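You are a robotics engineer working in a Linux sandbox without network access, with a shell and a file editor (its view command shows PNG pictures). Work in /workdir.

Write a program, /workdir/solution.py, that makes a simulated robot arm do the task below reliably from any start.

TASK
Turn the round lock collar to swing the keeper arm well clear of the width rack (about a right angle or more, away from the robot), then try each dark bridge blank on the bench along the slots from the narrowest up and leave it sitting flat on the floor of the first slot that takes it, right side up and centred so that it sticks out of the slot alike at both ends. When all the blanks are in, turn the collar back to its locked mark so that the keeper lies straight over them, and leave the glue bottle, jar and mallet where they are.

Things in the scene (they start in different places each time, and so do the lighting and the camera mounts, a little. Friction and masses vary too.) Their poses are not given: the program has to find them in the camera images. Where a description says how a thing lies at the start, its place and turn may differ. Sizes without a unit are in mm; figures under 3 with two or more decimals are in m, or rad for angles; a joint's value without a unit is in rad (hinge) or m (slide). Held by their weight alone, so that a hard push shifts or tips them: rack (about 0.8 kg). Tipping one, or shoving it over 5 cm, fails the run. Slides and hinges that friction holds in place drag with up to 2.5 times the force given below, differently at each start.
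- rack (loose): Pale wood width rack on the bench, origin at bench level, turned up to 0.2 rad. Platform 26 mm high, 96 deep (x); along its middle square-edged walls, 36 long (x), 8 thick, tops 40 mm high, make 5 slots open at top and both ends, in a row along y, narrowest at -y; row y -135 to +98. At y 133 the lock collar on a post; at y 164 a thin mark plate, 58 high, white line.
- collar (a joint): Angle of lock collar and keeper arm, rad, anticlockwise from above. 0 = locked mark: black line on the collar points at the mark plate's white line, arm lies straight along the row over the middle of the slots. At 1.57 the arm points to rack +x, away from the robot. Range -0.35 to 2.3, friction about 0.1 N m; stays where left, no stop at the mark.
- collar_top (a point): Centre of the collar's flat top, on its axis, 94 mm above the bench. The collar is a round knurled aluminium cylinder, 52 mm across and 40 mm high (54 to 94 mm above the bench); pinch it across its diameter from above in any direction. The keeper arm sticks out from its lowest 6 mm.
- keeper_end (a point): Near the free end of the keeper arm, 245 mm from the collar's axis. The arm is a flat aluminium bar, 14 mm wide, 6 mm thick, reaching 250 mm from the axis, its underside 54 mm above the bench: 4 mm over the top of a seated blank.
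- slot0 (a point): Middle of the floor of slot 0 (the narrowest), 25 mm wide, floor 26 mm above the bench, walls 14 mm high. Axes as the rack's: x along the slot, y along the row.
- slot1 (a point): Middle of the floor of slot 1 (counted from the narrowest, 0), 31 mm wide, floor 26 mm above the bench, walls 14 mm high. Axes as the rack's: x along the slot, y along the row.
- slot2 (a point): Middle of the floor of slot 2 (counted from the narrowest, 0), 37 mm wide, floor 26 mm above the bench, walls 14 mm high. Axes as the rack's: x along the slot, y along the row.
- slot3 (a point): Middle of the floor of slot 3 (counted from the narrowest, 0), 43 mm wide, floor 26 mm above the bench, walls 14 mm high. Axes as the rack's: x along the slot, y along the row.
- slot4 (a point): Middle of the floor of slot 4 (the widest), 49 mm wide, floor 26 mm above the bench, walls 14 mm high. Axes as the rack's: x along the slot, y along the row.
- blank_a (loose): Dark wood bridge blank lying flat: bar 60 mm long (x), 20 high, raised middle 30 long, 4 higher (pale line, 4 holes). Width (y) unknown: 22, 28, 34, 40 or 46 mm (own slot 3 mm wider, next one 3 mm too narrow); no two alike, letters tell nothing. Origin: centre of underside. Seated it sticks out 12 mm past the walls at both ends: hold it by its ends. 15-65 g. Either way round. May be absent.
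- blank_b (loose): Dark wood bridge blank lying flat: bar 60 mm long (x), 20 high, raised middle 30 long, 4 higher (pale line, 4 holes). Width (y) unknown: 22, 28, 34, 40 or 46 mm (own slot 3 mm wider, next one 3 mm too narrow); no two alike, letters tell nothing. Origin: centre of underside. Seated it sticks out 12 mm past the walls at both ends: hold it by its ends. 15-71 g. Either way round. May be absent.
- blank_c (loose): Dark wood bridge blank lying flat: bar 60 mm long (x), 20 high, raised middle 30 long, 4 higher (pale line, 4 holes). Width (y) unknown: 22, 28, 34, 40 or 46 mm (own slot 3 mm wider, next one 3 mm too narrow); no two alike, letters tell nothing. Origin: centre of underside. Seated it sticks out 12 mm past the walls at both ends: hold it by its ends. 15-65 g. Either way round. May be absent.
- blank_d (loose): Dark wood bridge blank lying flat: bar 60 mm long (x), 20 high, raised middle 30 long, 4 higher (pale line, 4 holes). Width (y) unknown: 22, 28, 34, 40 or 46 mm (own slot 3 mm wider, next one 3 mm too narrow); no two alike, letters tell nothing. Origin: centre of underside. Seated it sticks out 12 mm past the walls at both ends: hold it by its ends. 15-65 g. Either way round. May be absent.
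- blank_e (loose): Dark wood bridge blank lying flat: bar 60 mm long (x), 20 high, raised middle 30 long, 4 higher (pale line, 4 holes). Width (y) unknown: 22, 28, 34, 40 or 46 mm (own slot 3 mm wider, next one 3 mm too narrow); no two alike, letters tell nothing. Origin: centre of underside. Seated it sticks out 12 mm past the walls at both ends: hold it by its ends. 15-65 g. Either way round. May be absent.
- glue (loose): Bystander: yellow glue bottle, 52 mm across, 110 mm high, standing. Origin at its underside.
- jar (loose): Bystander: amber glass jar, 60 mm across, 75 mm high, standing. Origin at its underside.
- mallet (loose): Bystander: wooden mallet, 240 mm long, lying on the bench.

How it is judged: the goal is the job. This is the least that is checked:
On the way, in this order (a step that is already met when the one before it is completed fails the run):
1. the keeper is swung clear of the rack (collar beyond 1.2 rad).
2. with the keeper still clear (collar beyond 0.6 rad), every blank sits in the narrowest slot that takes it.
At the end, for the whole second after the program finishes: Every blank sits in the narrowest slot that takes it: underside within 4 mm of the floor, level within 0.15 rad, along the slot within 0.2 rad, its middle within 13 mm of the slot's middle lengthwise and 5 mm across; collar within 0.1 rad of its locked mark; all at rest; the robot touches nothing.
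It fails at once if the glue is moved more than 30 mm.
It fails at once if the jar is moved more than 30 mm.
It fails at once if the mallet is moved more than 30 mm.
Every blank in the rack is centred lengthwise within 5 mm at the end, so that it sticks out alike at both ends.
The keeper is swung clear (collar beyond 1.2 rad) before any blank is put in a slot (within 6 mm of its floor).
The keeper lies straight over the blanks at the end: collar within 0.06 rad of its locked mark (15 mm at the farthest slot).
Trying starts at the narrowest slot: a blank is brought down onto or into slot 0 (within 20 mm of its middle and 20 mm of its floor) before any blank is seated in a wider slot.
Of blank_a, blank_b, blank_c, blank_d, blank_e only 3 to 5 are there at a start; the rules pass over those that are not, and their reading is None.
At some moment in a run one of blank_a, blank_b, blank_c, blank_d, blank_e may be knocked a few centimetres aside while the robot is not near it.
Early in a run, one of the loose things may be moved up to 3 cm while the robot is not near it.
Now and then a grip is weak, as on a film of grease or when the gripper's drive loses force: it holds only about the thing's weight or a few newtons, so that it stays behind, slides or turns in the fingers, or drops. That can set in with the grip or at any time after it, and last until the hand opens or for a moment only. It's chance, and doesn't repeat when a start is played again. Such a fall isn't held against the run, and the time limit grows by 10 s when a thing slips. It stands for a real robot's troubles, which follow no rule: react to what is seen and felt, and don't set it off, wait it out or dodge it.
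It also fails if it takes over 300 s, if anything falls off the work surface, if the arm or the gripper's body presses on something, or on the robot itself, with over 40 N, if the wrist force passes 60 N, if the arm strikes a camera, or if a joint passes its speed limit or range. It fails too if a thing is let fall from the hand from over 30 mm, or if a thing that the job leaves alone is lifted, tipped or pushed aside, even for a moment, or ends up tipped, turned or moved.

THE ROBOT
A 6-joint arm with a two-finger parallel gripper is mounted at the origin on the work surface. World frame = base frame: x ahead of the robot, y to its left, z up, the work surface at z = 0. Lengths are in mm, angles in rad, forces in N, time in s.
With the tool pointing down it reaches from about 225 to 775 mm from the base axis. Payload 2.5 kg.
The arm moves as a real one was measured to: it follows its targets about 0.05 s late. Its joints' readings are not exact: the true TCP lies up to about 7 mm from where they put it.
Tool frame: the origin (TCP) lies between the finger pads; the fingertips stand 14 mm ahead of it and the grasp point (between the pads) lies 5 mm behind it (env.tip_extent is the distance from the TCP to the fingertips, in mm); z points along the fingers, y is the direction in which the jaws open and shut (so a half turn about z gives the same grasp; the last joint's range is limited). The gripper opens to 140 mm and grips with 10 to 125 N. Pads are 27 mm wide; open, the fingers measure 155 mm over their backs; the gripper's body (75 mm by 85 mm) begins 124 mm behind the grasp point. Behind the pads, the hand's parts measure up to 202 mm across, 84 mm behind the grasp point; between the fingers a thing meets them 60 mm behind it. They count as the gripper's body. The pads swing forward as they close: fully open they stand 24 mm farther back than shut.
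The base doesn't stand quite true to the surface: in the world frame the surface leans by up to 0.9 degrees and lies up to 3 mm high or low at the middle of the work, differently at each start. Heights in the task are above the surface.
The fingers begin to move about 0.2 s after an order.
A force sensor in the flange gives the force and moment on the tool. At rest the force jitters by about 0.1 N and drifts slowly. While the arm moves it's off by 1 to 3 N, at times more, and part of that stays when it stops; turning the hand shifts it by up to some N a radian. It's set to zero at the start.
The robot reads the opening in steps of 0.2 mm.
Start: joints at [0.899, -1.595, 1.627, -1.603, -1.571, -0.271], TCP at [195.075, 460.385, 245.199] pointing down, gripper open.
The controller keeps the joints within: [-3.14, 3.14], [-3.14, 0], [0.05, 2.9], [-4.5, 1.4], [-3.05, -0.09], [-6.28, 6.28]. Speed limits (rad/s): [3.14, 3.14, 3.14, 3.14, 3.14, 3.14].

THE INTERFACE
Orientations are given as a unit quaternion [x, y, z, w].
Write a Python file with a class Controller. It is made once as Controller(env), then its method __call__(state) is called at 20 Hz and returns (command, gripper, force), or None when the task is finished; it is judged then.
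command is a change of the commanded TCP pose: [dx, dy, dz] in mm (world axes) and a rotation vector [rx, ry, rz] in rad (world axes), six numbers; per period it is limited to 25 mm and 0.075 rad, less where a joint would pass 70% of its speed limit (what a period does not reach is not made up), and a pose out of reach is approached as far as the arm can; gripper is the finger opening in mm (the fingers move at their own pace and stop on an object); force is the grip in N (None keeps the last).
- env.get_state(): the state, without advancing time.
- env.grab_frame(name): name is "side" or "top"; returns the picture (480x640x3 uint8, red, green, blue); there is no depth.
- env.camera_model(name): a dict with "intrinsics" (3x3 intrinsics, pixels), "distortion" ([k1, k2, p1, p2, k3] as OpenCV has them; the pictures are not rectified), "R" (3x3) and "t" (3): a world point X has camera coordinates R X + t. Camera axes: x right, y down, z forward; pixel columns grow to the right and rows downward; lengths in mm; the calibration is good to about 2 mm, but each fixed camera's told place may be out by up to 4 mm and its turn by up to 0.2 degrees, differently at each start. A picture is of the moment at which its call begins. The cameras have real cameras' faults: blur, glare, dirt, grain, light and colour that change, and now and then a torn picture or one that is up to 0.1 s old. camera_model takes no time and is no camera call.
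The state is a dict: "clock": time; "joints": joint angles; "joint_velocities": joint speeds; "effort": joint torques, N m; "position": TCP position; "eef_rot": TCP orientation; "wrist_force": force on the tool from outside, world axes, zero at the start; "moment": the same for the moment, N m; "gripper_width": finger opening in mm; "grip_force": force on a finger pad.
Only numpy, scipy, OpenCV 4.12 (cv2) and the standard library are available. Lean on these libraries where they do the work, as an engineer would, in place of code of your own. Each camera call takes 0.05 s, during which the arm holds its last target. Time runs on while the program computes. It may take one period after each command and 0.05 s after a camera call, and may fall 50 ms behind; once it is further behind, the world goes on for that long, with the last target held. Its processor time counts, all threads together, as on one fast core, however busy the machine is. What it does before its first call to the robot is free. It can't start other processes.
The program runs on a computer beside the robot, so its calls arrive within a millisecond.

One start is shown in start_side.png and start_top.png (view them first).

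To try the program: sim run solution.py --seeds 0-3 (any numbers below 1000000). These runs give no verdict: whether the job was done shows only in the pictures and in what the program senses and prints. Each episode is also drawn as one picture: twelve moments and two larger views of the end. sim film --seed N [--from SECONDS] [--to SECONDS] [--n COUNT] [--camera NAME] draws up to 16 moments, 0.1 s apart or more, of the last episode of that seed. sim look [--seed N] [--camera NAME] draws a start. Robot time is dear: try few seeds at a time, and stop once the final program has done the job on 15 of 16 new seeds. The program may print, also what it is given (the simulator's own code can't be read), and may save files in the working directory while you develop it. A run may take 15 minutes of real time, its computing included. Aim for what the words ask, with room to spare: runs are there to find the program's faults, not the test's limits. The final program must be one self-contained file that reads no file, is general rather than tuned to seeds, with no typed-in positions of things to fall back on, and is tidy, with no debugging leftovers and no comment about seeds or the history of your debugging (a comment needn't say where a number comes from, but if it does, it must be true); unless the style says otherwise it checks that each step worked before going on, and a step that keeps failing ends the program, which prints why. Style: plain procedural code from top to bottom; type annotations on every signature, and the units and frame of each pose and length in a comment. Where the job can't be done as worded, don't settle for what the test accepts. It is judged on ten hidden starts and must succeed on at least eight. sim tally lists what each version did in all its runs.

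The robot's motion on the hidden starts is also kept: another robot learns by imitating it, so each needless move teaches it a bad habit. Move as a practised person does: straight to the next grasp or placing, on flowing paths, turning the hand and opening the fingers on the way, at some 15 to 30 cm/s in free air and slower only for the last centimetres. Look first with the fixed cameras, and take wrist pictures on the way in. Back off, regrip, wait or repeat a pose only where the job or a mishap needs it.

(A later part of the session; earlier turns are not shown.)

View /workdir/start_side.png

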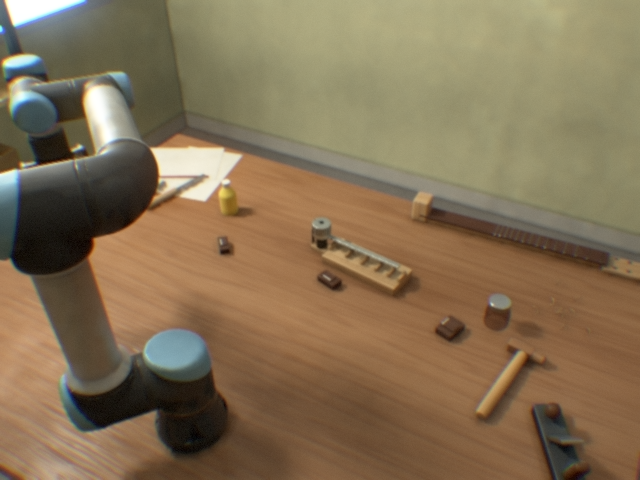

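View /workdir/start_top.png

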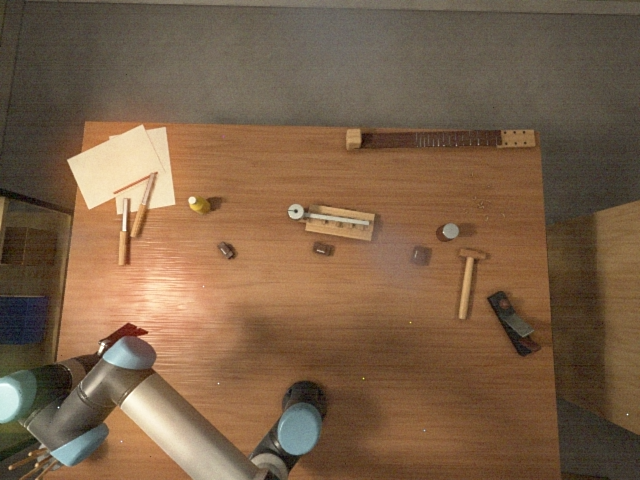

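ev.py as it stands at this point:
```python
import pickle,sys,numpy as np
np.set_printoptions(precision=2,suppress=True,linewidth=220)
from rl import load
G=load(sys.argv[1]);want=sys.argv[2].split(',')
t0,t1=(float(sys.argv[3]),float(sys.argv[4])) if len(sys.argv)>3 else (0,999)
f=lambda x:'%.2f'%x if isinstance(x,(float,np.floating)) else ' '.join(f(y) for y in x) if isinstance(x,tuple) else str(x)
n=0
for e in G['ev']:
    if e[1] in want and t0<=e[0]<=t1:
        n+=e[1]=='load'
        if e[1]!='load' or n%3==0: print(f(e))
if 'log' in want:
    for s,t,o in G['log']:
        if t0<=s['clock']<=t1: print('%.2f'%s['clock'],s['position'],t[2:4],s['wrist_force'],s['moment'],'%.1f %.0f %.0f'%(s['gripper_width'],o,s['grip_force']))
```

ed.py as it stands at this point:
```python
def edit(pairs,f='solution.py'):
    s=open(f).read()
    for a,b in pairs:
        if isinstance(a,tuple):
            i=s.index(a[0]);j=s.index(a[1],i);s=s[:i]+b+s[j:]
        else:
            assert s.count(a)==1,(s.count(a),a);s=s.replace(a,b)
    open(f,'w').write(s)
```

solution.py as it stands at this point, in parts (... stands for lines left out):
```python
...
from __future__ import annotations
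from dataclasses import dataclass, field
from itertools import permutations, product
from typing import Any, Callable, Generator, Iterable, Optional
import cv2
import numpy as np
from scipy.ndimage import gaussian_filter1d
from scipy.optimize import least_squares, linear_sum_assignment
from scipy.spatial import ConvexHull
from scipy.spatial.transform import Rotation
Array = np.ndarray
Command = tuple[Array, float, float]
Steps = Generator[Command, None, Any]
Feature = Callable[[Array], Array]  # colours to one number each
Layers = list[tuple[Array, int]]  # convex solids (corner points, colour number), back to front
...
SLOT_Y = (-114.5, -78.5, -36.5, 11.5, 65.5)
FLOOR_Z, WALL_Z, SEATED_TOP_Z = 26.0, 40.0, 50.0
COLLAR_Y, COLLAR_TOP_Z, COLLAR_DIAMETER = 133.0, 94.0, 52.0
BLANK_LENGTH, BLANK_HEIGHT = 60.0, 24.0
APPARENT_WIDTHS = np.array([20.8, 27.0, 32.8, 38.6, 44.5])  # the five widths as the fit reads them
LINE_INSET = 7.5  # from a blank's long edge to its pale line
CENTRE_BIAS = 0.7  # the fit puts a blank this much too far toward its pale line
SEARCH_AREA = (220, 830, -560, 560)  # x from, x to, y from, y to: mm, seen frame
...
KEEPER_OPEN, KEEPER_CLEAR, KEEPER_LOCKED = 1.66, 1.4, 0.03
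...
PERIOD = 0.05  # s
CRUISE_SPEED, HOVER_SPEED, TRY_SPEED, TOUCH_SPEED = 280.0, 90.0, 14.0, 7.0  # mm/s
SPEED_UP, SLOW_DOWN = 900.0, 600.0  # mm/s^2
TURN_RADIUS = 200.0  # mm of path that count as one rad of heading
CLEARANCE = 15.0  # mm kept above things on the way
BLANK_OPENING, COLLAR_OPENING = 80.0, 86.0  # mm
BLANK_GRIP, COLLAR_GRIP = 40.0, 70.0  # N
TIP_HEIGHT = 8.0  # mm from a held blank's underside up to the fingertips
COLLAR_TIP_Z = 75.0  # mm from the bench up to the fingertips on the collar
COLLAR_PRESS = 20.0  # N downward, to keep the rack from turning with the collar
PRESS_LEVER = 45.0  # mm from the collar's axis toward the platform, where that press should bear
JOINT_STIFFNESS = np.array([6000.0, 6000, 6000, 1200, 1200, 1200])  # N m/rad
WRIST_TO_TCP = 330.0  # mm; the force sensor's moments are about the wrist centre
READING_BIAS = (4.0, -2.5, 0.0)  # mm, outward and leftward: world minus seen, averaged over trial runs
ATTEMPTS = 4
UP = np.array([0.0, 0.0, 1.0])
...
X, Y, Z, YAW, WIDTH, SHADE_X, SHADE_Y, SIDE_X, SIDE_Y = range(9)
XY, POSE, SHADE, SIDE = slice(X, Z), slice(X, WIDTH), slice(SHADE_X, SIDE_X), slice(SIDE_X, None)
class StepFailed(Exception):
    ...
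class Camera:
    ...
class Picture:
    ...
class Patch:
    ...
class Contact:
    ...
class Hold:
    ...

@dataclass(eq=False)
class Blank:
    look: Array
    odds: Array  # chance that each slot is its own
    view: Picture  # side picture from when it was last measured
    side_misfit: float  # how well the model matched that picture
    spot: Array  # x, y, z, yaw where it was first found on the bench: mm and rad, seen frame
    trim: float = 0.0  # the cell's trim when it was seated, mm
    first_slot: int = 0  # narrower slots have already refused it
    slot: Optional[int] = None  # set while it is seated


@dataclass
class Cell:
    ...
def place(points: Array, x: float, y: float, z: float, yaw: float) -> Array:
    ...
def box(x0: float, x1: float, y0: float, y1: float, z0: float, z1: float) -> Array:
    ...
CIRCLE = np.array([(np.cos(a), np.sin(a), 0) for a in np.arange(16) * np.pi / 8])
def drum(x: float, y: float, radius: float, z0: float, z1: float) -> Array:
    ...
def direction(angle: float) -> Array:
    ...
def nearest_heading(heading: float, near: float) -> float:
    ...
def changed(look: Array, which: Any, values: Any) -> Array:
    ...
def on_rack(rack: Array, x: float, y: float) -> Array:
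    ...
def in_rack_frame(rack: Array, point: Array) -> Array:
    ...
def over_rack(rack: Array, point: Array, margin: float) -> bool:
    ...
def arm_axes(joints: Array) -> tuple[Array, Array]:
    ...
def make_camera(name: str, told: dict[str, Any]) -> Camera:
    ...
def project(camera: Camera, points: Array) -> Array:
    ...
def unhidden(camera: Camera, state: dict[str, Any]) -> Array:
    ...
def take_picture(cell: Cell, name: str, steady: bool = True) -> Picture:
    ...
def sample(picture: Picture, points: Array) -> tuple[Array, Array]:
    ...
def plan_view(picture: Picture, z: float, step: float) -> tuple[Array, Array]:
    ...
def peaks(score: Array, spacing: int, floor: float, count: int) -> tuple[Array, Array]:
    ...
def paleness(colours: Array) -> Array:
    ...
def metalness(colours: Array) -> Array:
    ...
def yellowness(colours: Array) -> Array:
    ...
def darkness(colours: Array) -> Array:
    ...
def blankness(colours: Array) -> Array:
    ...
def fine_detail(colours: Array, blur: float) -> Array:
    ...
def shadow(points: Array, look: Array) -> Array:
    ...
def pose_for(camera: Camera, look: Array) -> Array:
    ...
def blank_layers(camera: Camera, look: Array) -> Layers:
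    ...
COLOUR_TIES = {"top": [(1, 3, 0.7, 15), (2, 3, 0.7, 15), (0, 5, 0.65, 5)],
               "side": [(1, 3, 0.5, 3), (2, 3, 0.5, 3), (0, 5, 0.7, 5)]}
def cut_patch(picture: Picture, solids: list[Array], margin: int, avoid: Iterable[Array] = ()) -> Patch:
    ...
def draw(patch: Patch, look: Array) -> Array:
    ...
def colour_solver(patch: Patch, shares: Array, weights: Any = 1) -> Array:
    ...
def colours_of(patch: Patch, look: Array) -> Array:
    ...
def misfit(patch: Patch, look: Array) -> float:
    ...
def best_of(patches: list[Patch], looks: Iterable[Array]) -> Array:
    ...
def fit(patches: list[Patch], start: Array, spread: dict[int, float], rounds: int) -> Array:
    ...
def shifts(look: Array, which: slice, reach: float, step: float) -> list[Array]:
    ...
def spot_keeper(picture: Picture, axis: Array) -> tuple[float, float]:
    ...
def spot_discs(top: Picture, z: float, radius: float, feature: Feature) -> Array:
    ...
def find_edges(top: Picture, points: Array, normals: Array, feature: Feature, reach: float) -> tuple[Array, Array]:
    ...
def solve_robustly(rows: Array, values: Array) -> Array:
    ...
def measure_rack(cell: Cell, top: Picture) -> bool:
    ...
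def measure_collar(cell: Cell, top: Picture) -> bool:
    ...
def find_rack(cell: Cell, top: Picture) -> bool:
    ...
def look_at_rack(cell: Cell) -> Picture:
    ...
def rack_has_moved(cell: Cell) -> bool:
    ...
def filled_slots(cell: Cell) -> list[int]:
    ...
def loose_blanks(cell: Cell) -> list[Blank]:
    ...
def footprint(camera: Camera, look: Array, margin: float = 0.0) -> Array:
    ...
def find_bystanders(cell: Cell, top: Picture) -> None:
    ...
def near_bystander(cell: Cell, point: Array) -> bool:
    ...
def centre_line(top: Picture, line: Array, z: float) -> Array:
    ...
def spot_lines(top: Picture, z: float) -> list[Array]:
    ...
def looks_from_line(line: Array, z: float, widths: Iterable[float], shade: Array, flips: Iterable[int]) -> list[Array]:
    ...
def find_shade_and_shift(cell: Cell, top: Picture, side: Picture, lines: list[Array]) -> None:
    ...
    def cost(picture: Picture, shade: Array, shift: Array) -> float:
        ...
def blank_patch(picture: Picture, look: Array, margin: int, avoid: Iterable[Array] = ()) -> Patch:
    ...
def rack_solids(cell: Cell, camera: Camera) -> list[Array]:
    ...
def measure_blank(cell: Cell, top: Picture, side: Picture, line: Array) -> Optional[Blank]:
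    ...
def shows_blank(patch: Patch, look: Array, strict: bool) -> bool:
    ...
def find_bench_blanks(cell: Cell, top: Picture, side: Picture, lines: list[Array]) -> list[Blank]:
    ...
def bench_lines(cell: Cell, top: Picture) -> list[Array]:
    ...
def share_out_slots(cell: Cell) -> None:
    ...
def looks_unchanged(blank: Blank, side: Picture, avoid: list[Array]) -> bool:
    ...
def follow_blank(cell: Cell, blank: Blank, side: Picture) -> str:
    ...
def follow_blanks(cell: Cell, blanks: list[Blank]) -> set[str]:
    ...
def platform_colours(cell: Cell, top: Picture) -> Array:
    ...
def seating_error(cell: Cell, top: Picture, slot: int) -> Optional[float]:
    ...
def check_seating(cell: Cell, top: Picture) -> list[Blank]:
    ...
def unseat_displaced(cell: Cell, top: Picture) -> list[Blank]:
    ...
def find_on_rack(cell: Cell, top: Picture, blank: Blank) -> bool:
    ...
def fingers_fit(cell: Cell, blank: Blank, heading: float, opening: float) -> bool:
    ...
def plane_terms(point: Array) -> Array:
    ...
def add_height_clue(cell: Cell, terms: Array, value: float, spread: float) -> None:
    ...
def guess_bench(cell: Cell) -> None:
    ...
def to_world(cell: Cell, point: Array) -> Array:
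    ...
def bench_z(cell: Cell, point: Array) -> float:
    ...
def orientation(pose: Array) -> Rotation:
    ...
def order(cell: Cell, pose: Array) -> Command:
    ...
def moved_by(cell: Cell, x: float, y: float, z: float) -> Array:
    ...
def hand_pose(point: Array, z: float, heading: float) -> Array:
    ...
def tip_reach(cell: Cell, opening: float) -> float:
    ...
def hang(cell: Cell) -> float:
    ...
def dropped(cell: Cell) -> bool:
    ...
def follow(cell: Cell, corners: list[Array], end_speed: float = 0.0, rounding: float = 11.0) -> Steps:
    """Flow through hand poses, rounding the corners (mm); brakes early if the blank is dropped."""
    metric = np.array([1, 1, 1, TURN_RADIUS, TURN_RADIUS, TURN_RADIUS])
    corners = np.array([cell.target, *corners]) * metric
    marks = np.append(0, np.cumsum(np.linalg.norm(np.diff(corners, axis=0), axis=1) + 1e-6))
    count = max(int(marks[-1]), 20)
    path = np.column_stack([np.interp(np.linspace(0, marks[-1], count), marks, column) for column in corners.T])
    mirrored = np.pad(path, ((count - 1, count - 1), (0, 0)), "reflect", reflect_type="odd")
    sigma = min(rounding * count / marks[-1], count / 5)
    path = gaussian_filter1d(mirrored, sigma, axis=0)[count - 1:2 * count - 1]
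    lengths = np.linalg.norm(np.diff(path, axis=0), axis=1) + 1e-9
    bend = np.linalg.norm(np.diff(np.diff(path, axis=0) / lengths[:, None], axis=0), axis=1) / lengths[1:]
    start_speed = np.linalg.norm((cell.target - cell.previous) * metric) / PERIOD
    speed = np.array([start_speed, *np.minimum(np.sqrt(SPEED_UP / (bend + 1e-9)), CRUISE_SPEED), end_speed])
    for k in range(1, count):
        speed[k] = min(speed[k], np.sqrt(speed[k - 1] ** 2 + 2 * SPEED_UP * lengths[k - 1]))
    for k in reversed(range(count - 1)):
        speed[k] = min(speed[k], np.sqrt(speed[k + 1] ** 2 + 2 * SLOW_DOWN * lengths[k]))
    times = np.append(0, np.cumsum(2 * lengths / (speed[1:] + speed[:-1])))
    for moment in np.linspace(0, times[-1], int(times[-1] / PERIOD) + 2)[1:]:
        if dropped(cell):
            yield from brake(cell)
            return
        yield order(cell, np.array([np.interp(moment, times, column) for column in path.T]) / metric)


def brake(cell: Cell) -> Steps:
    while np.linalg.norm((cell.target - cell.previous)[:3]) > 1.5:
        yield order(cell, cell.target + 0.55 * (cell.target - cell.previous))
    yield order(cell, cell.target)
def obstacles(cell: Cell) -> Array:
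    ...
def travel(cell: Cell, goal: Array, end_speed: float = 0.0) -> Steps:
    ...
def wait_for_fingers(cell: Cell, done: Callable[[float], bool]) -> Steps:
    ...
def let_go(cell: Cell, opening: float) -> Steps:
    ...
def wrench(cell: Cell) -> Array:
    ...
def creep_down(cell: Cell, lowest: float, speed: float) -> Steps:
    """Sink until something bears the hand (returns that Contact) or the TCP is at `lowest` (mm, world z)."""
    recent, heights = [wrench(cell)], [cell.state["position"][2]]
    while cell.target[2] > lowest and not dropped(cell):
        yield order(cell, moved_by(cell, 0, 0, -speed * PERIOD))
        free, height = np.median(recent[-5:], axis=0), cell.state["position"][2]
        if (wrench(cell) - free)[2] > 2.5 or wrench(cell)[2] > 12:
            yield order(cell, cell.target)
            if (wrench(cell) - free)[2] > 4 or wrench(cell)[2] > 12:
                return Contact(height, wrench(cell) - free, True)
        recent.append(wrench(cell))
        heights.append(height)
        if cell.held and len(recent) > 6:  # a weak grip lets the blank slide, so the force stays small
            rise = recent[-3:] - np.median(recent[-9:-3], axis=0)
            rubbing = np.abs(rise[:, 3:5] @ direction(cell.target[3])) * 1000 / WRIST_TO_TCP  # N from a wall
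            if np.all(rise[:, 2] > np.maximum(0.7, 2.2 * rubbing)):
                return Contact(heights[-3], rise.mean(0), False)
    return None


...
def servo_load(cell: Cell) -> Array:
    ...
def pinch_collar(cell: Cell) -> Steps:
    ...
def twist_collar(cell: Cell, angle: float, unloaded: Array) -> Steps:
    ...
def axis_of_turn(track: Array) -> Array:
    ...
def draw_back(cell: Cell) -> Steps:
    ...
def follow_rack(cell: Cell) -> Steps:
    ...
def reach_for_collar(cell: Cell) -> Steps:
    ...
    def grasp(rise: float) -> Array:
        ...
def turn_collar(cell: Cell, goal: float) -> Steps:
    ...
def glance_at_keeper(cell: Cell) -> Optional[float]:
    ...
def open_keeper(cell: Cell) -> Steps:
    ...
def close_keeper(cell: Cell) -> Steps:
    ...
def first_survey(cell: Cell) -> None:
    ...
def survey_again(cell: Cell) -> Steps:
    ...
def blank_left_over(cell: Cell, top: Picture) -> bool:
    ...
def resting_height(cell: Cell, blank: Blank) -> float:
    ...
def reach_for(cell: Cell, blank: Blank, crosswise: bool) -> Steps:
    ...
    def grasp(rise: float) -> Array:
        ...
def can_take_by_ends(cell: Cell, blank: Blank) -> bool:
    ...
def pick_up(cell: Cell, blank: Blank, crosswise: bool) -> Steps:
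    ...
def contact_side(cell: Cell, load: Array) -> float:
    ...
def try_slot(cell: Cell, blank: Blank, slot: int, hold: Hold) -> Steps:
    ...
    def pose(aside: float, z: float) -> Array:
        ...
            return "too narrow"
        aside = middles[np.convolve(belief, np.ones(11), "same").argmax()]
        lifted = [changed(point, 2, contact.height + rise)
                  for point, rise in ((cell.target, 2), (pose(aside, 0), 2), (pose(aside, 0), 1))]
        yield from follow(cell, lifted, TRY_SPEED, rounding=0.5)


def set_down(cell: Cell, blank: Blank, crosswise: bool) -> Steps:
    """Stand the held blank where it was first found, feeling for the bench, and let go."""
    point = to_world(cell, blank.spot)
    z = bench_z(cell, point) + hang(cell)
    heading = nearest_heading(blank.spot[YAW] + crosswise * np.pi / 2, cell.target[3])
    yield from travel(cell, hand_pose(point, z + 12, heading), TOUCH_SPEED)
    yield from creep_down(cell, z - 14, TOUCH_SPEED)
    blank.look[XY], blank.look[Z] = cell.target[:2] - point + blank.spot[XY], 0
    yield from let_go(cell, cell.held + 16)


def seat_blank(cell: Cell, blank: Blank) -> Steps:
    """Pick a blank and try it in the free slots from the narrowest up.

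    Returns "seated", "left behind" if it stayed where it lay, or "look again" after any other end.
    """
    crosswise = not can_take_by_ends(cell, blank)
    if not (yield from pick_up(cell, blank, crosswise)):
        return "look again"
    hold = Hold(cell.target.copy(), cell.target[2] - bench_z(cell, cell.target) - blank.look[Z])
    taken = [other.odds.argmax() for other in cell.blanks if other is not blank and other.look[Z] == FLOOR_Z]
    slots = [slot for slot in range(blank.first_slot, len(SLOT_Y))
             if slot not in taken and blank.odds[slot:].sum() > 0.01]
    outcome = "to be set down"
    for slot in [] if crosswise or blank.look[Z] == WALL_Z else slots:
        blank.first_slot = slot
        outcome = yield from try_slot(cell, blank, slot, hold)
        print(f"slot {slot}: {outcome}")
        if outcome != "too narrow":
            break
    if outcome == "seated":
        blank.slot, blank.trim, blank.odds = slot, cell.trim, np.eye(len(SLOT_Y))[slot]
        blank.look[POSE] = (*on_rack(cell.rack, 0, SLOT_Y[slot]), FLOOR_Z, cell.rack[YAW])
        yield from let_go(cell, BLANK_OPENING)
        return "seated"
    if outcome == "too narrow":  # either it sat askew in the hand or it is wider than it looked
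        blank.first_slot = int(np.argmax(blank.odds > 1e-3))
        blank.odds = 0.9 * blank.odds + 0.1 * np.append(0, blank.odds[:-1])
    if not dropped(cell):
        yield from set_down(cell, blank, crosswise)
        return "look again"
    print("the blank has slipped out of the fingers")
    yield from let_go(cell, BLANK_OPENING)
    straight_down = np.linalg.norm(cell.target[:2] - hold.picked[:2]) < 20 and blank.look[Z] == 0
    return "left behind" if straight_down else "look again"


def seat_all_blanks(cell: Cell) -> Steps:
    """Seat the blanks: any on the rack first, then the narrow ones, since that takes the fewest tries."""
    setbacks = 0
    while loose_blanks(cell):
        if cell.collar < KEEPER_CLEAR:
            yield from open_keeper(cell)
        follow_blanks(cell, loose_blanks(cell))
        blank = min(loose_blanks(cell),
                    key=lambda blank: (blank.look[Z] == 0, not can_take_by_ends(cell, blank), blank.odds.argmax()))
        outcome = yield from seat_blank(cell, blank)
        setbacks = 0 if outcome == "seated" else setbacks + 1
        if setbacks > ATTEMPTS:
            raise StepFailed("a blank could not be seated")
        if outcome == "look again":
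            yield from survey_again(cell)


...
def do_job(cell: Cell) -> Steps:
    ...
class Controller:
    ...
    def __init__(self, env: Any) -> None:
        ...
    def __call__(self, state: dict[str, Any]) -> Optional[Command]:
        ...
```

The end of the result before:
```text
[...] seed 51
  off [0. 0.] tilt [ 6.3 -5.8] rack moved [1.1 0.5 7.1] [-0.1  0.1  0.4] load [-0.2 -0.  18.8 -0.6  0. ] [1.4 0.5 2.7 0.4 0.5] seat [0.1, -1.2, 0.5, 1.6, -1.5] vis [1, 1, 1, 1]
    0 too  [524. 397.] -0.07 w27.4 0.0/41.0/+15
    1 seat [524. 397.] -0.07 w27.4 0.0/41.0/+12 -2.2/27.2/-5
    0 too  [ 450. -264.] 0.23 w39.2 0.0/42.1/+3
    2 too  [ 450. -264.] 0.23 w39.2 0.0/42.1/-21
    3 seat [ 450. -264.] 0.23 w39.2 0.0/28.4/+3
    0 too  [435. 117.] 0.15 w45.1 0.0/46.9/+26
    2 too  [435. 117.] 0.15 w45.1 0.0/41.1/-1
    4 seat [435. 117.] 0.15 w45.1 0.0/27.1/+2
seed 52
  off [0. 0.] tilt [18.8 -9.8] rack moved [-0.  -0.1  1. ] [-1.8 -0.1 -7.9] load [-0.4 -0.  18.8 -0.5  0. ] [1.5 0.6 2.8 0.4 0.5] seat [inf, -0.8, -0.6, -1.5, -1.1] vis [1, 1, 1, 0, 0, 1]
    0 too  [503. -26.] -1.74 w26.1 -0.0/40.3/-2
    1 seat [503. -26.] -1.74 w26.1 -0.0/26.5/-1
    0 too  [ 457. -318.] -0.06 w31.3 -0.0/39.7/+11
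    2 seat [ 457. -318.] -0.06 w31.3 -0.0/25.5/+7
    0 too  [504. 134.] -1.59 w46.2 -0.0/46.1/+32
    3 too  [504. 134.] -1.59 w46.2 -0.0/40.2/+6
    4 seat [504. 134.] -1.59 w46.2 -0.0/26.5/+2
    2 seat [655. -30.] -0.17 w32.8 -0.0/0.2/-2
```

```bash
cd /workdir && export OMP_NUM_THREADS=1 OPENBLAS_NUM_THREADS=1; for a in "48 31.6 32.2" "49 15.9 16.4" "50 22.3 22.8"; do set -- $a; echo $1; python3 ev.py $1 log $2 $3 | cut -c1-130; done; cat > sheet.py <<'E'
import sys,glob,cv2,numpy as np,os
o=[]
for n in sys.argv[1:]:
    f=max(glob.glob(f'pics/film_*_{n}.png'),key=os.path.getmtime);im=cv2.imread(f)[675:]
    c=cv2.resize(im[110:310,140:460],None,fx=1.5,fy=1.5,interpolation=cv2.INTER_CUBIC);cv2.putText(c,n,(5,22),0,.8,(0,255,0),2);o.append(c)
o+=[o[0]*0]*3
cv2.imwrite('pics/sheet.png',np.vstack([np.hstack(o[i:i+4]) for i in range(0,len(o)-3,4)]))
E
python3 sheet.py 20 36 39 45 46 47 48 49 50 51 52 40 41 42 43 44
```

View /workdir/pics/sheet.png

```text
48
31.64 [ 709.49 -103.29   86.3 ] [79.87  0.07] [ 1.18 -0.06 -0.66] [-0.2  -0.07 -0.  ] 59.4 44 9
31.69 [ 711.38 -107.85   83.35] [75.86  0.07] [ 0.16  0.28 -0.13] [-0.21 -0.08 -0.  ] 59.4 44 9
31.74 [ 712.52 -110.69   79.54] [73.11  0.08] [ 0.81 -0.12 -0.11] [-0.18 -0.06 -0.01] 59.4 44 9
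31.79 [ 712.94 -112.02   75.57] [71.7   0.08] [ 0.97  0.29 -1.31] [-0.11 -0.03 -0.01] 59.4 44 9
31.84 [ 713.08 -112.52   72.75] [71.    0.08] [ 0.51  0.37 -1.01] [-0.07 -0.01 -0.01] 59.4 44 9
31.89 [ 713.17 -112.69   71.27] [70.3   0.08] [ 0.33  0.61 -1.19] [-0.07 -0.01 -0.01] 59.4 44 9
31.94 [ 713.25 -112.69   70.6 ] [69.6   0.08] [ 0.14  0.59 -0.51] [-0.05 -0.01 -0.  ] 59.4 44 9
31.99 [ 713.32 -112.67   70.05] [68.9   0.08] [ 0.24  0.67 -0.25] [-0.05 -0.02 -0.01] 59.4 44 9
32.04 [ 713.35 -112.64   69.43] [68.2   0.08] [ 0.09  0.72 -0.03] [-0.04 -0.01 -0.01] 59.4 44 9
32.09 [ 713.35 -112.63   68.75] [67.5   0.08] [-0.08  0.55  0.1 ] [-0.04 -0.01 -0.01] 59.4 44 9
32.14 [ 713.35 -112.62   68.06] [69.3   0.08] [-0.3   0.83  0.04] [-0.04 -0.01 -0.01] 59.4 44 9
32.19 [ 713.17 -112.5    67.79] [73.29  0.07] [-0.39  0.56 -1.62] [-0.04 -0.01 -0.  ] 59.4 44 9
49
15.91 [652.07   0.09  51.24] [49.96  0.04] [ 0.39 -0.64  0.54] [-0.02  0.1   0.02] 59.9 44 3
15.96 [652.07   0.09  50.56] [49.26  0.04] [ 0.26 -0.54  0.72] [-0.03  0.09  0.02] 59.9 44 3
16.01 [652.07   0.08  49.88] [48.56  0.04] [ 0.56 -0.57  0.54] [-0.03  0.08  0.01] 59.9 44 3
16.06 [652.07   0.08  49.18] [47.86  0.04] [ 0.71 -0.33  0.56] [-0.02  0.09 -0.  ] 59.9 44 3
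16.11 [652.08   0.09  48.49] [47.16  0.04] [ 0.48 -0.4   0.27] [-0.02  0.08  0.01] 59.9 44 3
16.16 [652.07   0.09  47.77] [46.46  0.04] [ 0.46 -0.13  0.06] [-0.03  0.1   0.  ] 59.9 44 3
16.21 [652.07   0.09  47.08] [45.76  0.04] [0.2  0.07 0.52] [-0.03  0.09 -0.  ] 59.9 44 3
16.26 [652.07   0.08  46.37] [45.06  0.04] [0.05 0.09 0.48] [-0.02  0.1   0.  ] 59.9 44 3
16.31 [652.08   0.08  45.68] [46.86  0.04] [ 0.11 -0.02  0.32] [-0.03  0.1   0.01] 59.9 44 3
16.36 [651.92   0.13  45.43] [50.78  0.04] [ 0.3  -0.01 -1.2 ] [-0.02 -0.03  0.01] 59.9 44 3
50
22.33 [668.16 -35.16  64.97] [63.71  0.18] [ 0.54 -1.95 -0.31] [-0.12 -0.02  0.1 ] 59.0 44 20
22.38 [668.17 -35.17  64.29] [63.01  0.18] [ 0.45 -1.79 -0.29] [-0.11 -0.02  0.1 ] 59.0 44 20
22.43 [668.16 -35.17  63.58] [62.31  0.18] [ 0.4  -1.62  0.11] [-0.11 -0.03  0.1 ] 59.0 44 20
22.48 [668.16 -35.17  62.89] [61.61  0.18] [ 0.42 -1.87  0.18] [-0.11 -0.03  0.1 ] 59.0 44 20
22.53 [668.16 -35.16  62.18] [60.91  0.18] [ 0.3  -1.97  0.35] [-0.11 -0.01  0.1 ] 59.0 44 20
22.58 [668.18 -35.22  61.55] [60.21  0.18] [ 0.19 -2.54  1.56] [-0.25  0.09  0.12] 59.0 44 20
22.63 [668.21 -35.26  60.89] [59.51  0.18] [ 0.21 -2.52  1.3 ] [-0.28  0.08  0.12] 59.0 44 20
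22.68 [668.21 -35.27  60.21] [61.33  0.18] [ 0.37 -2.67  1.48] [-0.29  0.1   0.11] 59.0 44 20
22.73 [668.08 -35.22  59.98] [65.33  0.18] [ 0.91 -2.25 -1.09] [-0.14 -0.05  0.12] 59.0 44 20
22.78 [667.84 -35.12  61.63] [71.54  0.18] [ 0.29 -2.07 -1.92] [-0.11 -0.02  0.11] 59.0 44 20
```

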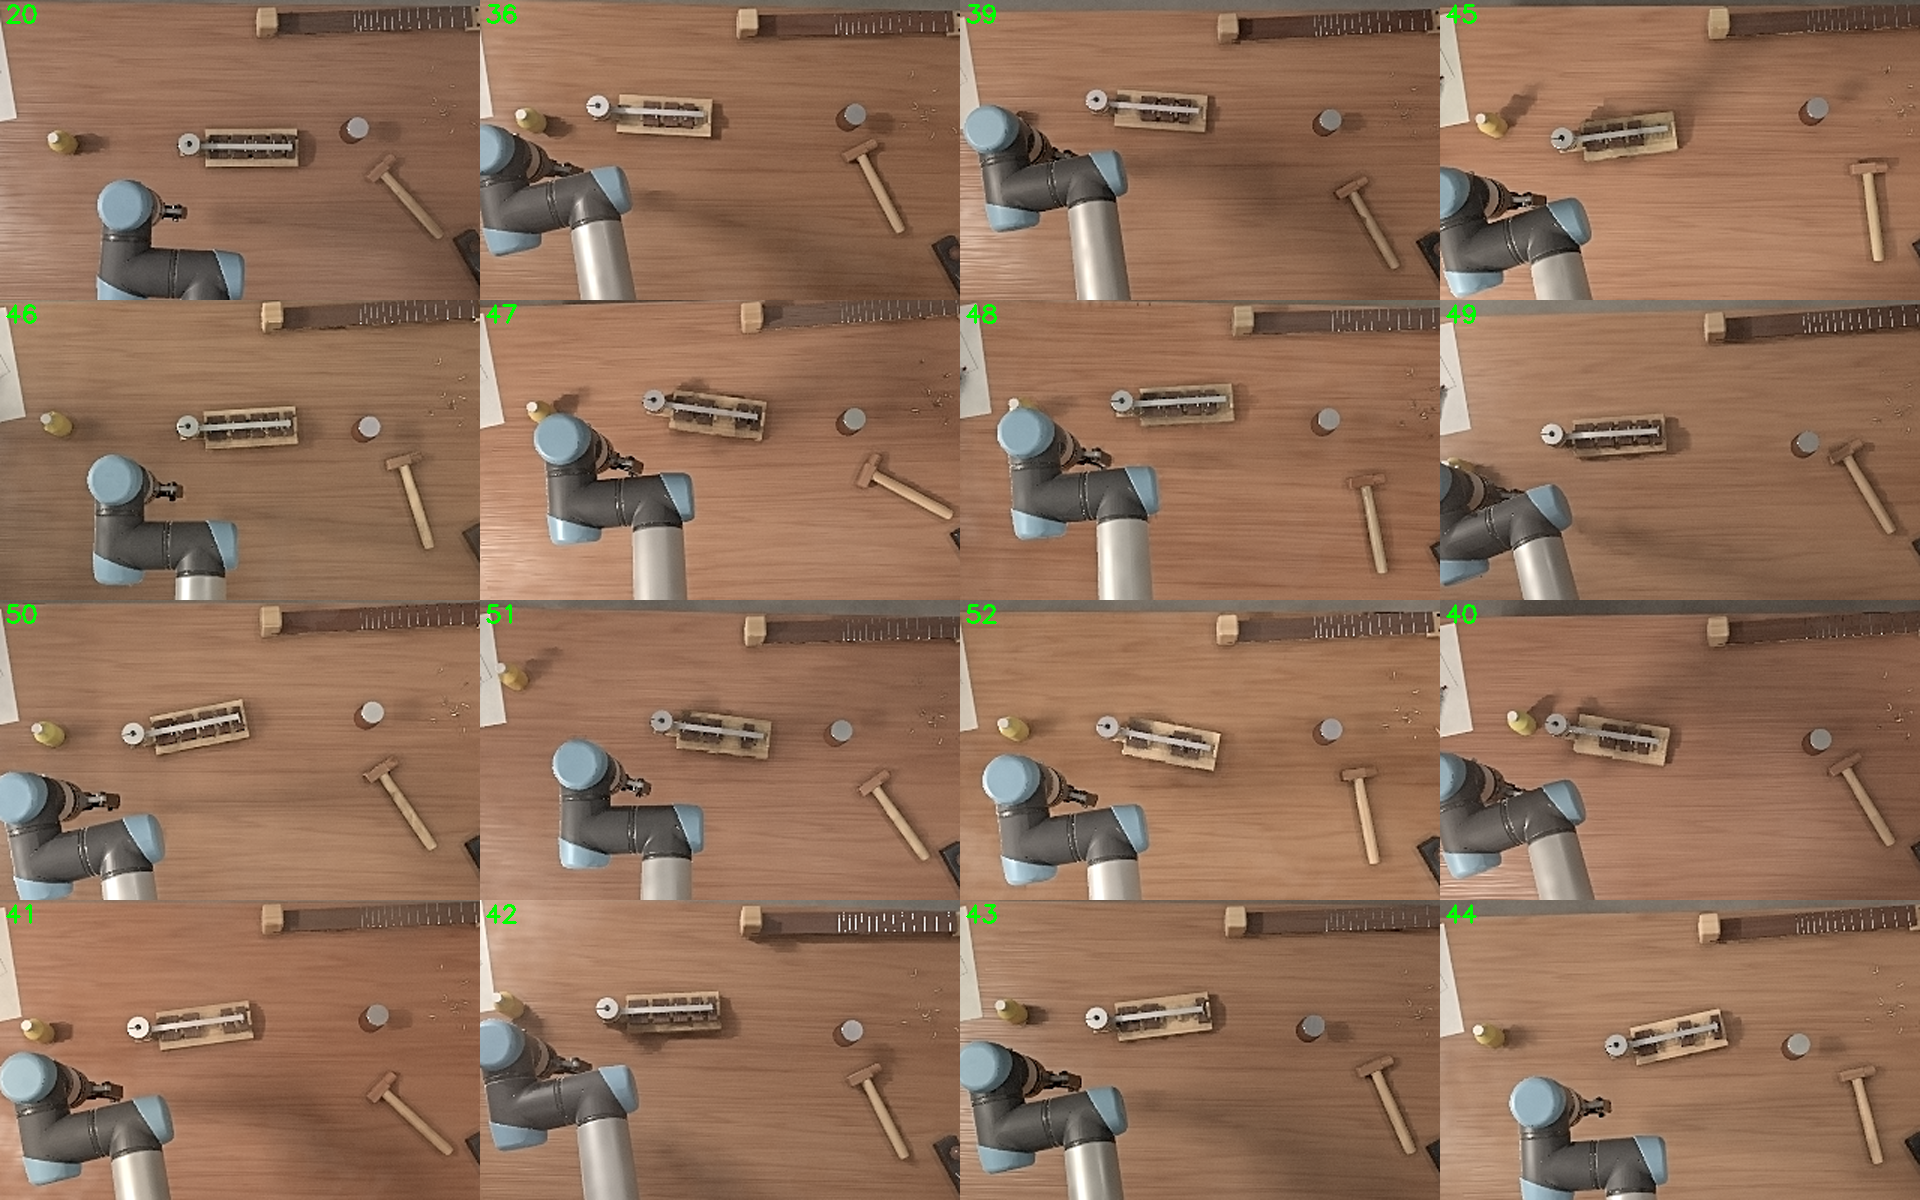

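```bash
cd /workdir && export OMP_NUM_THREADS=1 OPENBLAS_NUM_THREADS=1; cat > e9.py <<'E'
from ed import edit
edit([
("rise = recent[-3:] - np.median(recent[-9:-3], axis=0)","rise = recent[-3:] - np.percentile(recent[-9:-3], 75, axis=0)"),
("# x, y, z, yaw where it was first found on the bench: mm and rad, seen frame","# x, y, z, yaw of a place on the bench that suits it: mm and rad, seen frame"),
(("def set_down(","def seat_blank("),'''def set_down(cell: Cell, blank: Blank, crosswise: bool) -> Steps:
    """Stand the held blank on its spot, feeling for the bench, and let go. False if it is lost on the way."""
    point = to_world(cell, place((0, -CENTRE_BIAS, 0), *blank.spot))
    z = bench_z(cell, point) + hang(cell)
    heading = nearest_heading(blank.spot[YAW] + crosswise * np.pi / 2, cell.rack[YAW])
    yield from travel(cell, hand_pose(point, z + 10, heading), TRY_SPEED)
    contact = yield from creep_down(cell, z - 14, TRY_SPEED)
    blank.look[POSE] = blank.spot
    yield from let_go(cell, cell.held + 16)
    return contact is not None


'''),
('''    Returns "seated", "left behind" if it stayed where it lay, or "look again" after any other end.''','''    Returns "seated", "grip again" if it lies where it did before, or "look again" after any other end.'''),
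("    hold = Hold(","    from_spot = blank.look[Z] == 0 and not crosswise\n    if from_spot:\n        blank.spot = blank.look[POSE].copy()\n    hold = Hold("),
(("    if not dropped(cell):\n        yield from set_down","def seat_all_blanks"),'''    if dropped(cell):
        print("the blank has slipped out of the fingers")
        yield from let_go(cell, BLANK_OPENING)
        on_spot = np.linalg.norm(cell.target[:2] - hold.picked[:2]) < 20
    else:
        on_spot = (yield from set_down(cell, blank, crosswise)) and outcome == "slipped"
    return "grip again" if from_spot and on_spot else "look again"


'''),
("        if outcome == \"look again\":\n","        if outcome == \"look again\" or setbacks > 1:\n"),
])
E
python3 e9.py; awk 'length>120{print FILENAME": "FNR": "length}' solution.py; python3 -m pyflakes solution.py 2>&1 | head; sed -n '/^def reach_for(/,$p' solution.py
```

```text
solution.py: 642: 133
def reach_for(cell: Cell, blank: Blank, crosswise: bool) -> Steps:
    """Bring the open fingers down round a blank's ends, or its sides. False if it is not found."""
    span = APPARENT_WIDTHS[blank.odds.argmax()] + 1 if crosswise else BLANK_LENGTH

    def grasp(rise: float) -> Array:
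        point = to_world(cell, place((0, -CENTRE_BIAS, 0), *blank.look[POSE]))
        z = bench_z(cell, point) + resting_height(cell, blank) + TIP_HEIGHT + tip_reach(cell, span) + rise
        return hand_pose(point, z, nearest_heading(blank.look[YAW] + crosswise * np.pi / 2, cell.rack[YAW]))

    for _ in range(ATTEMPTS):
        roomy = blank.look[Z] == 0 and fingers_fit(cell, blank, grasp(0)[3], span + 20)
        cell.opening, cell.grip = span + (20 if roomy or blank.look[Z] == FLOOR_Z else 12), BLANK_GRIP
        yield from travel(cell, grasp(34 + (blank.look[Z] == WALL_Z) * 14), HOVER_SPEED)
        news = follow_blanks(cell, [other for other in loose_blanks(cell)
                                    if np.linalg.norm(other.look[XY] - blank.look[XY]) < 130])
        if news == {"there"}:
            break
        yield from brake(cell)
        if "lost" in news or not (crosswise or can_take_by_ends(cell, blank)):
            return False
    if not roomy:  # feel the way down past whatever is near
        yield from follow(cell, [grasp(20)], TOUCH_SPEED)
        contact = yield from creep_down(cell, grasp(0)[2], TOUCH_SPEED)
        if contact:
            yield from follow(cell, [changed(cell.target, 2, contact.height + 3)])
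    elif cell.bench_touched:
        yield from follow(cell, [grasp(0)])
    else:
        yield from follow(cell, [grasp(-2)], TOUCH_SPEED)
        contact = yield from creep_down(cell, grasp(-24)[2], TOUCH_SPEED)
        if not contact:
            raise StepFailed("the fingertips do not find the bench")
        add_height_clue(cell, plane_terms(cell.target), contact.height - tip_reach(cell, cell.opening), 0.7)
        cell.bench_touched = True
        yield from follow(cell, [grasp(0)])
    return True


def can_take_by_ends(cell: Cell, blank: Blank) -> bool:
    """False for a blank that has been knocked to where its ends are out of reach."""
    return (blank.look[Z] > 0 or np.linalg.norm(blank.look[XY] - blank.spot[XY]) < 8
            or fingers_fit(cell, blank, blank.look[YAW], BLANK_LENGTH + 12))


def pick_up(cell: Cell, blank: Blank, crosswise: bool) -> Steps:
    """Grip a blank, looking over the rack while the fingers close. True if all is ready to lift it."""
    if not (yield from reach_for(cell, blank, crosswise)):
        return False
    span = APPARENT_WIDTHS[blank.odds.argmax()] + 1 if crosswise else BLANK_LENGTH
    cell.opening = span - 16
    yield order(cell, cell.target)
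    top = take_picture(cell, "top")
    displaced = []
    if measure_rack(cell, top) or find_rack(cell, top):
        measure_collar(cell, top)
        displaced = unseat_displaced(cell, top)
    in_the_way = [other for other in displaced if not find_on_rack(cell, top, other) or other.look[Z] != FLOOR_Z]
    yield from wait_for_fingers(cell, lambda width: cell.state["grip_force"] > 0.6 * BLANK_GRIP or width < span - 10)
    if abs(cell.state["gripper_width"] - span) < 6 and not in_the_way and cell.collar > KEEPER_CLEAR:
        cell.held = span
        return True
    yield from let_go(cell, span + 14)
    return False


def contact_side(cell: Cell, load: Array) -> float:
    """Where a contact under the held blank lies along the row (mm from the TCP, rack y)."""
    fx, fy, fz, mx, my, mz = load * (1, 1, 1, 1000, 1000, 1000)
    lever = WRIST_TO_TCP + hang(cell)
    rows = np.array([[0, fz, mx - lever * fy], [-fz, 0, my + lever * fx], [fy, -fx, mz]]) / [[80], [80], [10]]
    point = np.linalg.lstsq(rows[:, :2], rows[:, 2], rcond=None)[0]
    return float(point @ direction(cell.rack[YAW] + np.pi / 2))


def try_slot(cell: Cell, blank: Blank, slot: int, hold: Hold) -> Steps:
    """Bring the held blank down on a slot, edging away from a wall that it catches on.

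    Returns "seated", "too narrow" or "slipped".
    """
    def pose(aside: float, z: float) -> Array:
        """The blank `aside` from the slot's middle along the row, its underside z above the bench (mm)."""
        point = to_world(cell, on_rack(cell.rack, cell.trim, SLOT_Y[slot] + aside))
        return hand_pose(point, bench_z(cell, point) + z + hold.drop, cell.rack[YAW])

    # A blank two sizes too wide may come to rest on a seated neighbour, 6 mm above the walls.
    crowded = blank.odds.argmax() > slot + 1 and any(abs(other - slot) == 1 for other in filled_slots(cell))
    first_touch = WALL_Z + 6 * crowded
    if not filled_slots(cell) and not over_rack(cell.rack, cell.target, 0):
        yield from travel(cell, pose(0, first_touch + 22), HOVER_SPEED)
        if not dropped(cell) and (yield from follow_rack(cell)):
            yield from travel(cell, pose(0, first_touch + 22), HOVER_SPEED)
        yield from follow(cell, [pose(0, first_touch + 6)], TRY_SPEED)
    else:
        yield from travel(cell, pose(0, first_touch + 5), TRY_SPEED)

    middles = np.arange(-12, 12.01, 0.2)  # where the slot's middle may be for this grasp, mm
    belief = np.exp(-0.5 * (middles / 2.5) ** 2) + 0.02
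    fits = blank.odds[:slot + 1].sum() / blank.odds.sum()
    belief, too_wide = belief * fits / belief.sum(), 1 - fits + 1e-3
    aside = 0.0
    while True:
        contact = yield from creep_down(cell, pose(aside, FLOOR_Z - hold.leeway - 2)[2], TRY_SPEED)
        if not contact:
            return "slipped"
        level = contact.height - pose(aside, 0)[2]
        if abs(level - FLOOR_Z) < hold.leeway:
            if blank.look[Z] == 0 and contact.firm:
                add_height_clue(cell, plane_terms(cell.target) - plane_terms(hold.picked),
                                contact.height - hold.picked[2] - FLOOR_Z, 1.5)
            return "seated"
        if level < WALL_Z - hold.leeway or not contact.firm:
            return "slipped"
        if not crowded:  # it rests on the walls, whose height is known
            hold.drop, hold.leeway = hold.drop + level - WALL_Z, 3.5
        vote = 0.42 * np.tanh(contact_side(cell, contact.load) / 6)
        belief *= np.where(np.abs(middles - aside) < 1.1, 0.03, 0.5 - vote * np.sign(middles - aside))
        too_wide *= 0.6
        if belief.sum() < 0.012 * too_wide or too_wide < 1e-5:
            return "too narrow"
        aside = middles[np.convolve(belief, np.ones(11), "same").argmax()]
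        lifted = [changed(point, 2, contact.height + rise)
                  for point, rise in ((cell.target, 2), (pose(aside, 0), 2), (pose(aside, 0), 1))]
        yield from follow(cell, lifted, TRY_SPEED, rounding=0.5)


def set_down(cell: Cell, blank: Blank, crosswise: bool) -> Steps:
    """Stand the held blank on its spot, feeling for the bench, and let go. False if it is lost on the way."""
    point = to_world(cell, place((0, -CENTRE_BIAS, 0), *blank.spot))
    z = bench_z(cell, point) + hang(cell)
    heading = nearest_heading(blank.spot[YAW] + crosswise * np.pi / 2, cell.rack[YAW])
    yield from travel(cell, hand_pose(point, z + 10, heading), TRY_SPEED)
    contact = yield from creep_down(cell, z - 14, TRY_SPEED)
    blank.look[POSE] = blank.spot
    yield from let_go(cell, cell.held + 16)
    return contact is not None


def seat_blank(cell: Cell, blank: Blank) -> Steps:
    """Pick a blank and try it in the free slots from the narrowest up.

    Returns "seated", "grip again" if it lies where it did before, or "look again" after any other end.
    """
    crosswise = not can_take_by_ends(cell, blank)
    if not (yield from pick_up(cell, blank, crosswise)):
        return "look again"
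    from_spot = blank.look[Z] == 0 and not crosswise
    if from_spot:
        blank.spot = blank.look[POSE].copy()
    hold = Hold(cell.target.copy(), cell.target[2] - bench_z(cell, cell.target) - blank.look[Z])
    taken = [other.odds.argmax() for other in cell.blanks if other is not blank and other.look[Z] == FLOOR_Z]
    slots = [slot for slot in range(blank.first_slot, len(SLOT_Y))
             if slot not in taken and blank.odds[slot:].sum() > 0.01]
    outcome = "to be set down"
    for slot in [] if crosswise or blank.look[Z] == WALL_Z else slots:
        blank.first_slot = slot
        outcome = yield from try_slot(cell, blank, slot, hold)
        print(f"slot {slot}: {outcome}")
        if outcome != "too narrow":
            break
    if outcome == "seated":
        blank.slot, blank.trim, blank.odds = slot, cell.trim, np.eye(len(SLOT_Y))[slot]
        blank.look[POSE] = (*on_rack(cell.rack, 0, SLOT_Y[slot]), FLOOR_Z, cell.rack[YAW])
        yield from let_go(cell, BLANK_OPENING)
        return "seated"
    if outcome == "too narrow":  # either it sat askew in the hand or it is wider than it looked
        blank.first_slot = int(np.argmax(blank.odds > 1e-3))
        blank.odds = 0.9 * blank.odds + 0.1 * np.append(0, blank.odds[:-1])
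    if dropped(cell):
        print("the blank has slipped out of the fingers")
        yield from let_go(cell, BLANK_OPENING)
        on_spot = np.linalg.norm(cell.target[:2] - hold.picked[:2]) < 20
    else:
        on_spot = (yield from set_down(cell, blank, crosswise)) and outcome == "slipped"
    return "grip again" if from_spot and on_spot else "look again"


def seat_all_blanks(cell: Cell) -> Steps:
    """Seat the blanks: any on the rack first, then the narrow ones, since that takes the fewest tries."""
    setbacks = 0
    while loose_blanks(cell):
        if cell.collar < KEEPER_CLEAR:
            yield from open_keeper(cell)
        follow_blanks(cell, loose_blanks(cell))
        blank = min(loose_blanks(cell),
                    key=lambda blank: (blank.look[Z] == 0, not can_take_by_ends(cell, blank), blank.odds.argmax()))
        outcome = yield from seat_blank(cell, blank)
        setbacks = 0 if outcome == "seated" else setbacks + 1
        if setbacks > ATTEMPTS:
            raise StepFailed("a blank could not be seated")
        if outcome == "look again" or setbacks > 1:
            yield from survey_again(cell)


# ---------------------------------------------------------------------------------- the job

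def do_job(cell: Cell) -> Steps:
    cell.cameras = {name: make_camera(name, cell.env.camera_model(name)) for name in ("top", "side")}
    jaw = Rotation.from_quat(cell.state["eef_rot"]).apply((0, 1, 0))
    cell.home = np.array(cell.state["position"])
    cell.target = cell.previous = hand_pose(cell.home, cell.home[2], np.arctan2(jaw[1], jaw[0]))
    first_survey(cell)
    false_alarm = False  # the keeper hides much of the blanks, so a look with it open has the last word
    for _ in range(ATTEMPTS):
        yield from seat_all_blanks(cell)
        top = yield from close_keeper(cell)
        if false_alarm or not (check_seating(cell, top) or blank_left_over(cell, top)):
            print(f"done: slots {sorted(filled_slots(cell))} filled, collar at {cell.collar:.3f} rad")
            return
        print("a blank seems to be out of place")
        yield from open_keeper(cell)
        yield from survey_again(cell)
        false_alarm = not loose_blanks(cell)
    raise StepFailed("the blanks do not stay seated")


class Controller:
    """Runs the job one period at a time."""

    def __init__(self, env: Any) -> None:
        cv2.setNumThreads(1)
        self.cell = Cell(env)
        self.steps = do_job(self.cell)

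    def __call__(self, state: dict[str, Any]) -> Optional[Command]:
        self.cell.state = state
        try:
            return next(self.steps, None)
        except StepFailed as failure:
            print(f"stopped: {failure}")
            return None
```

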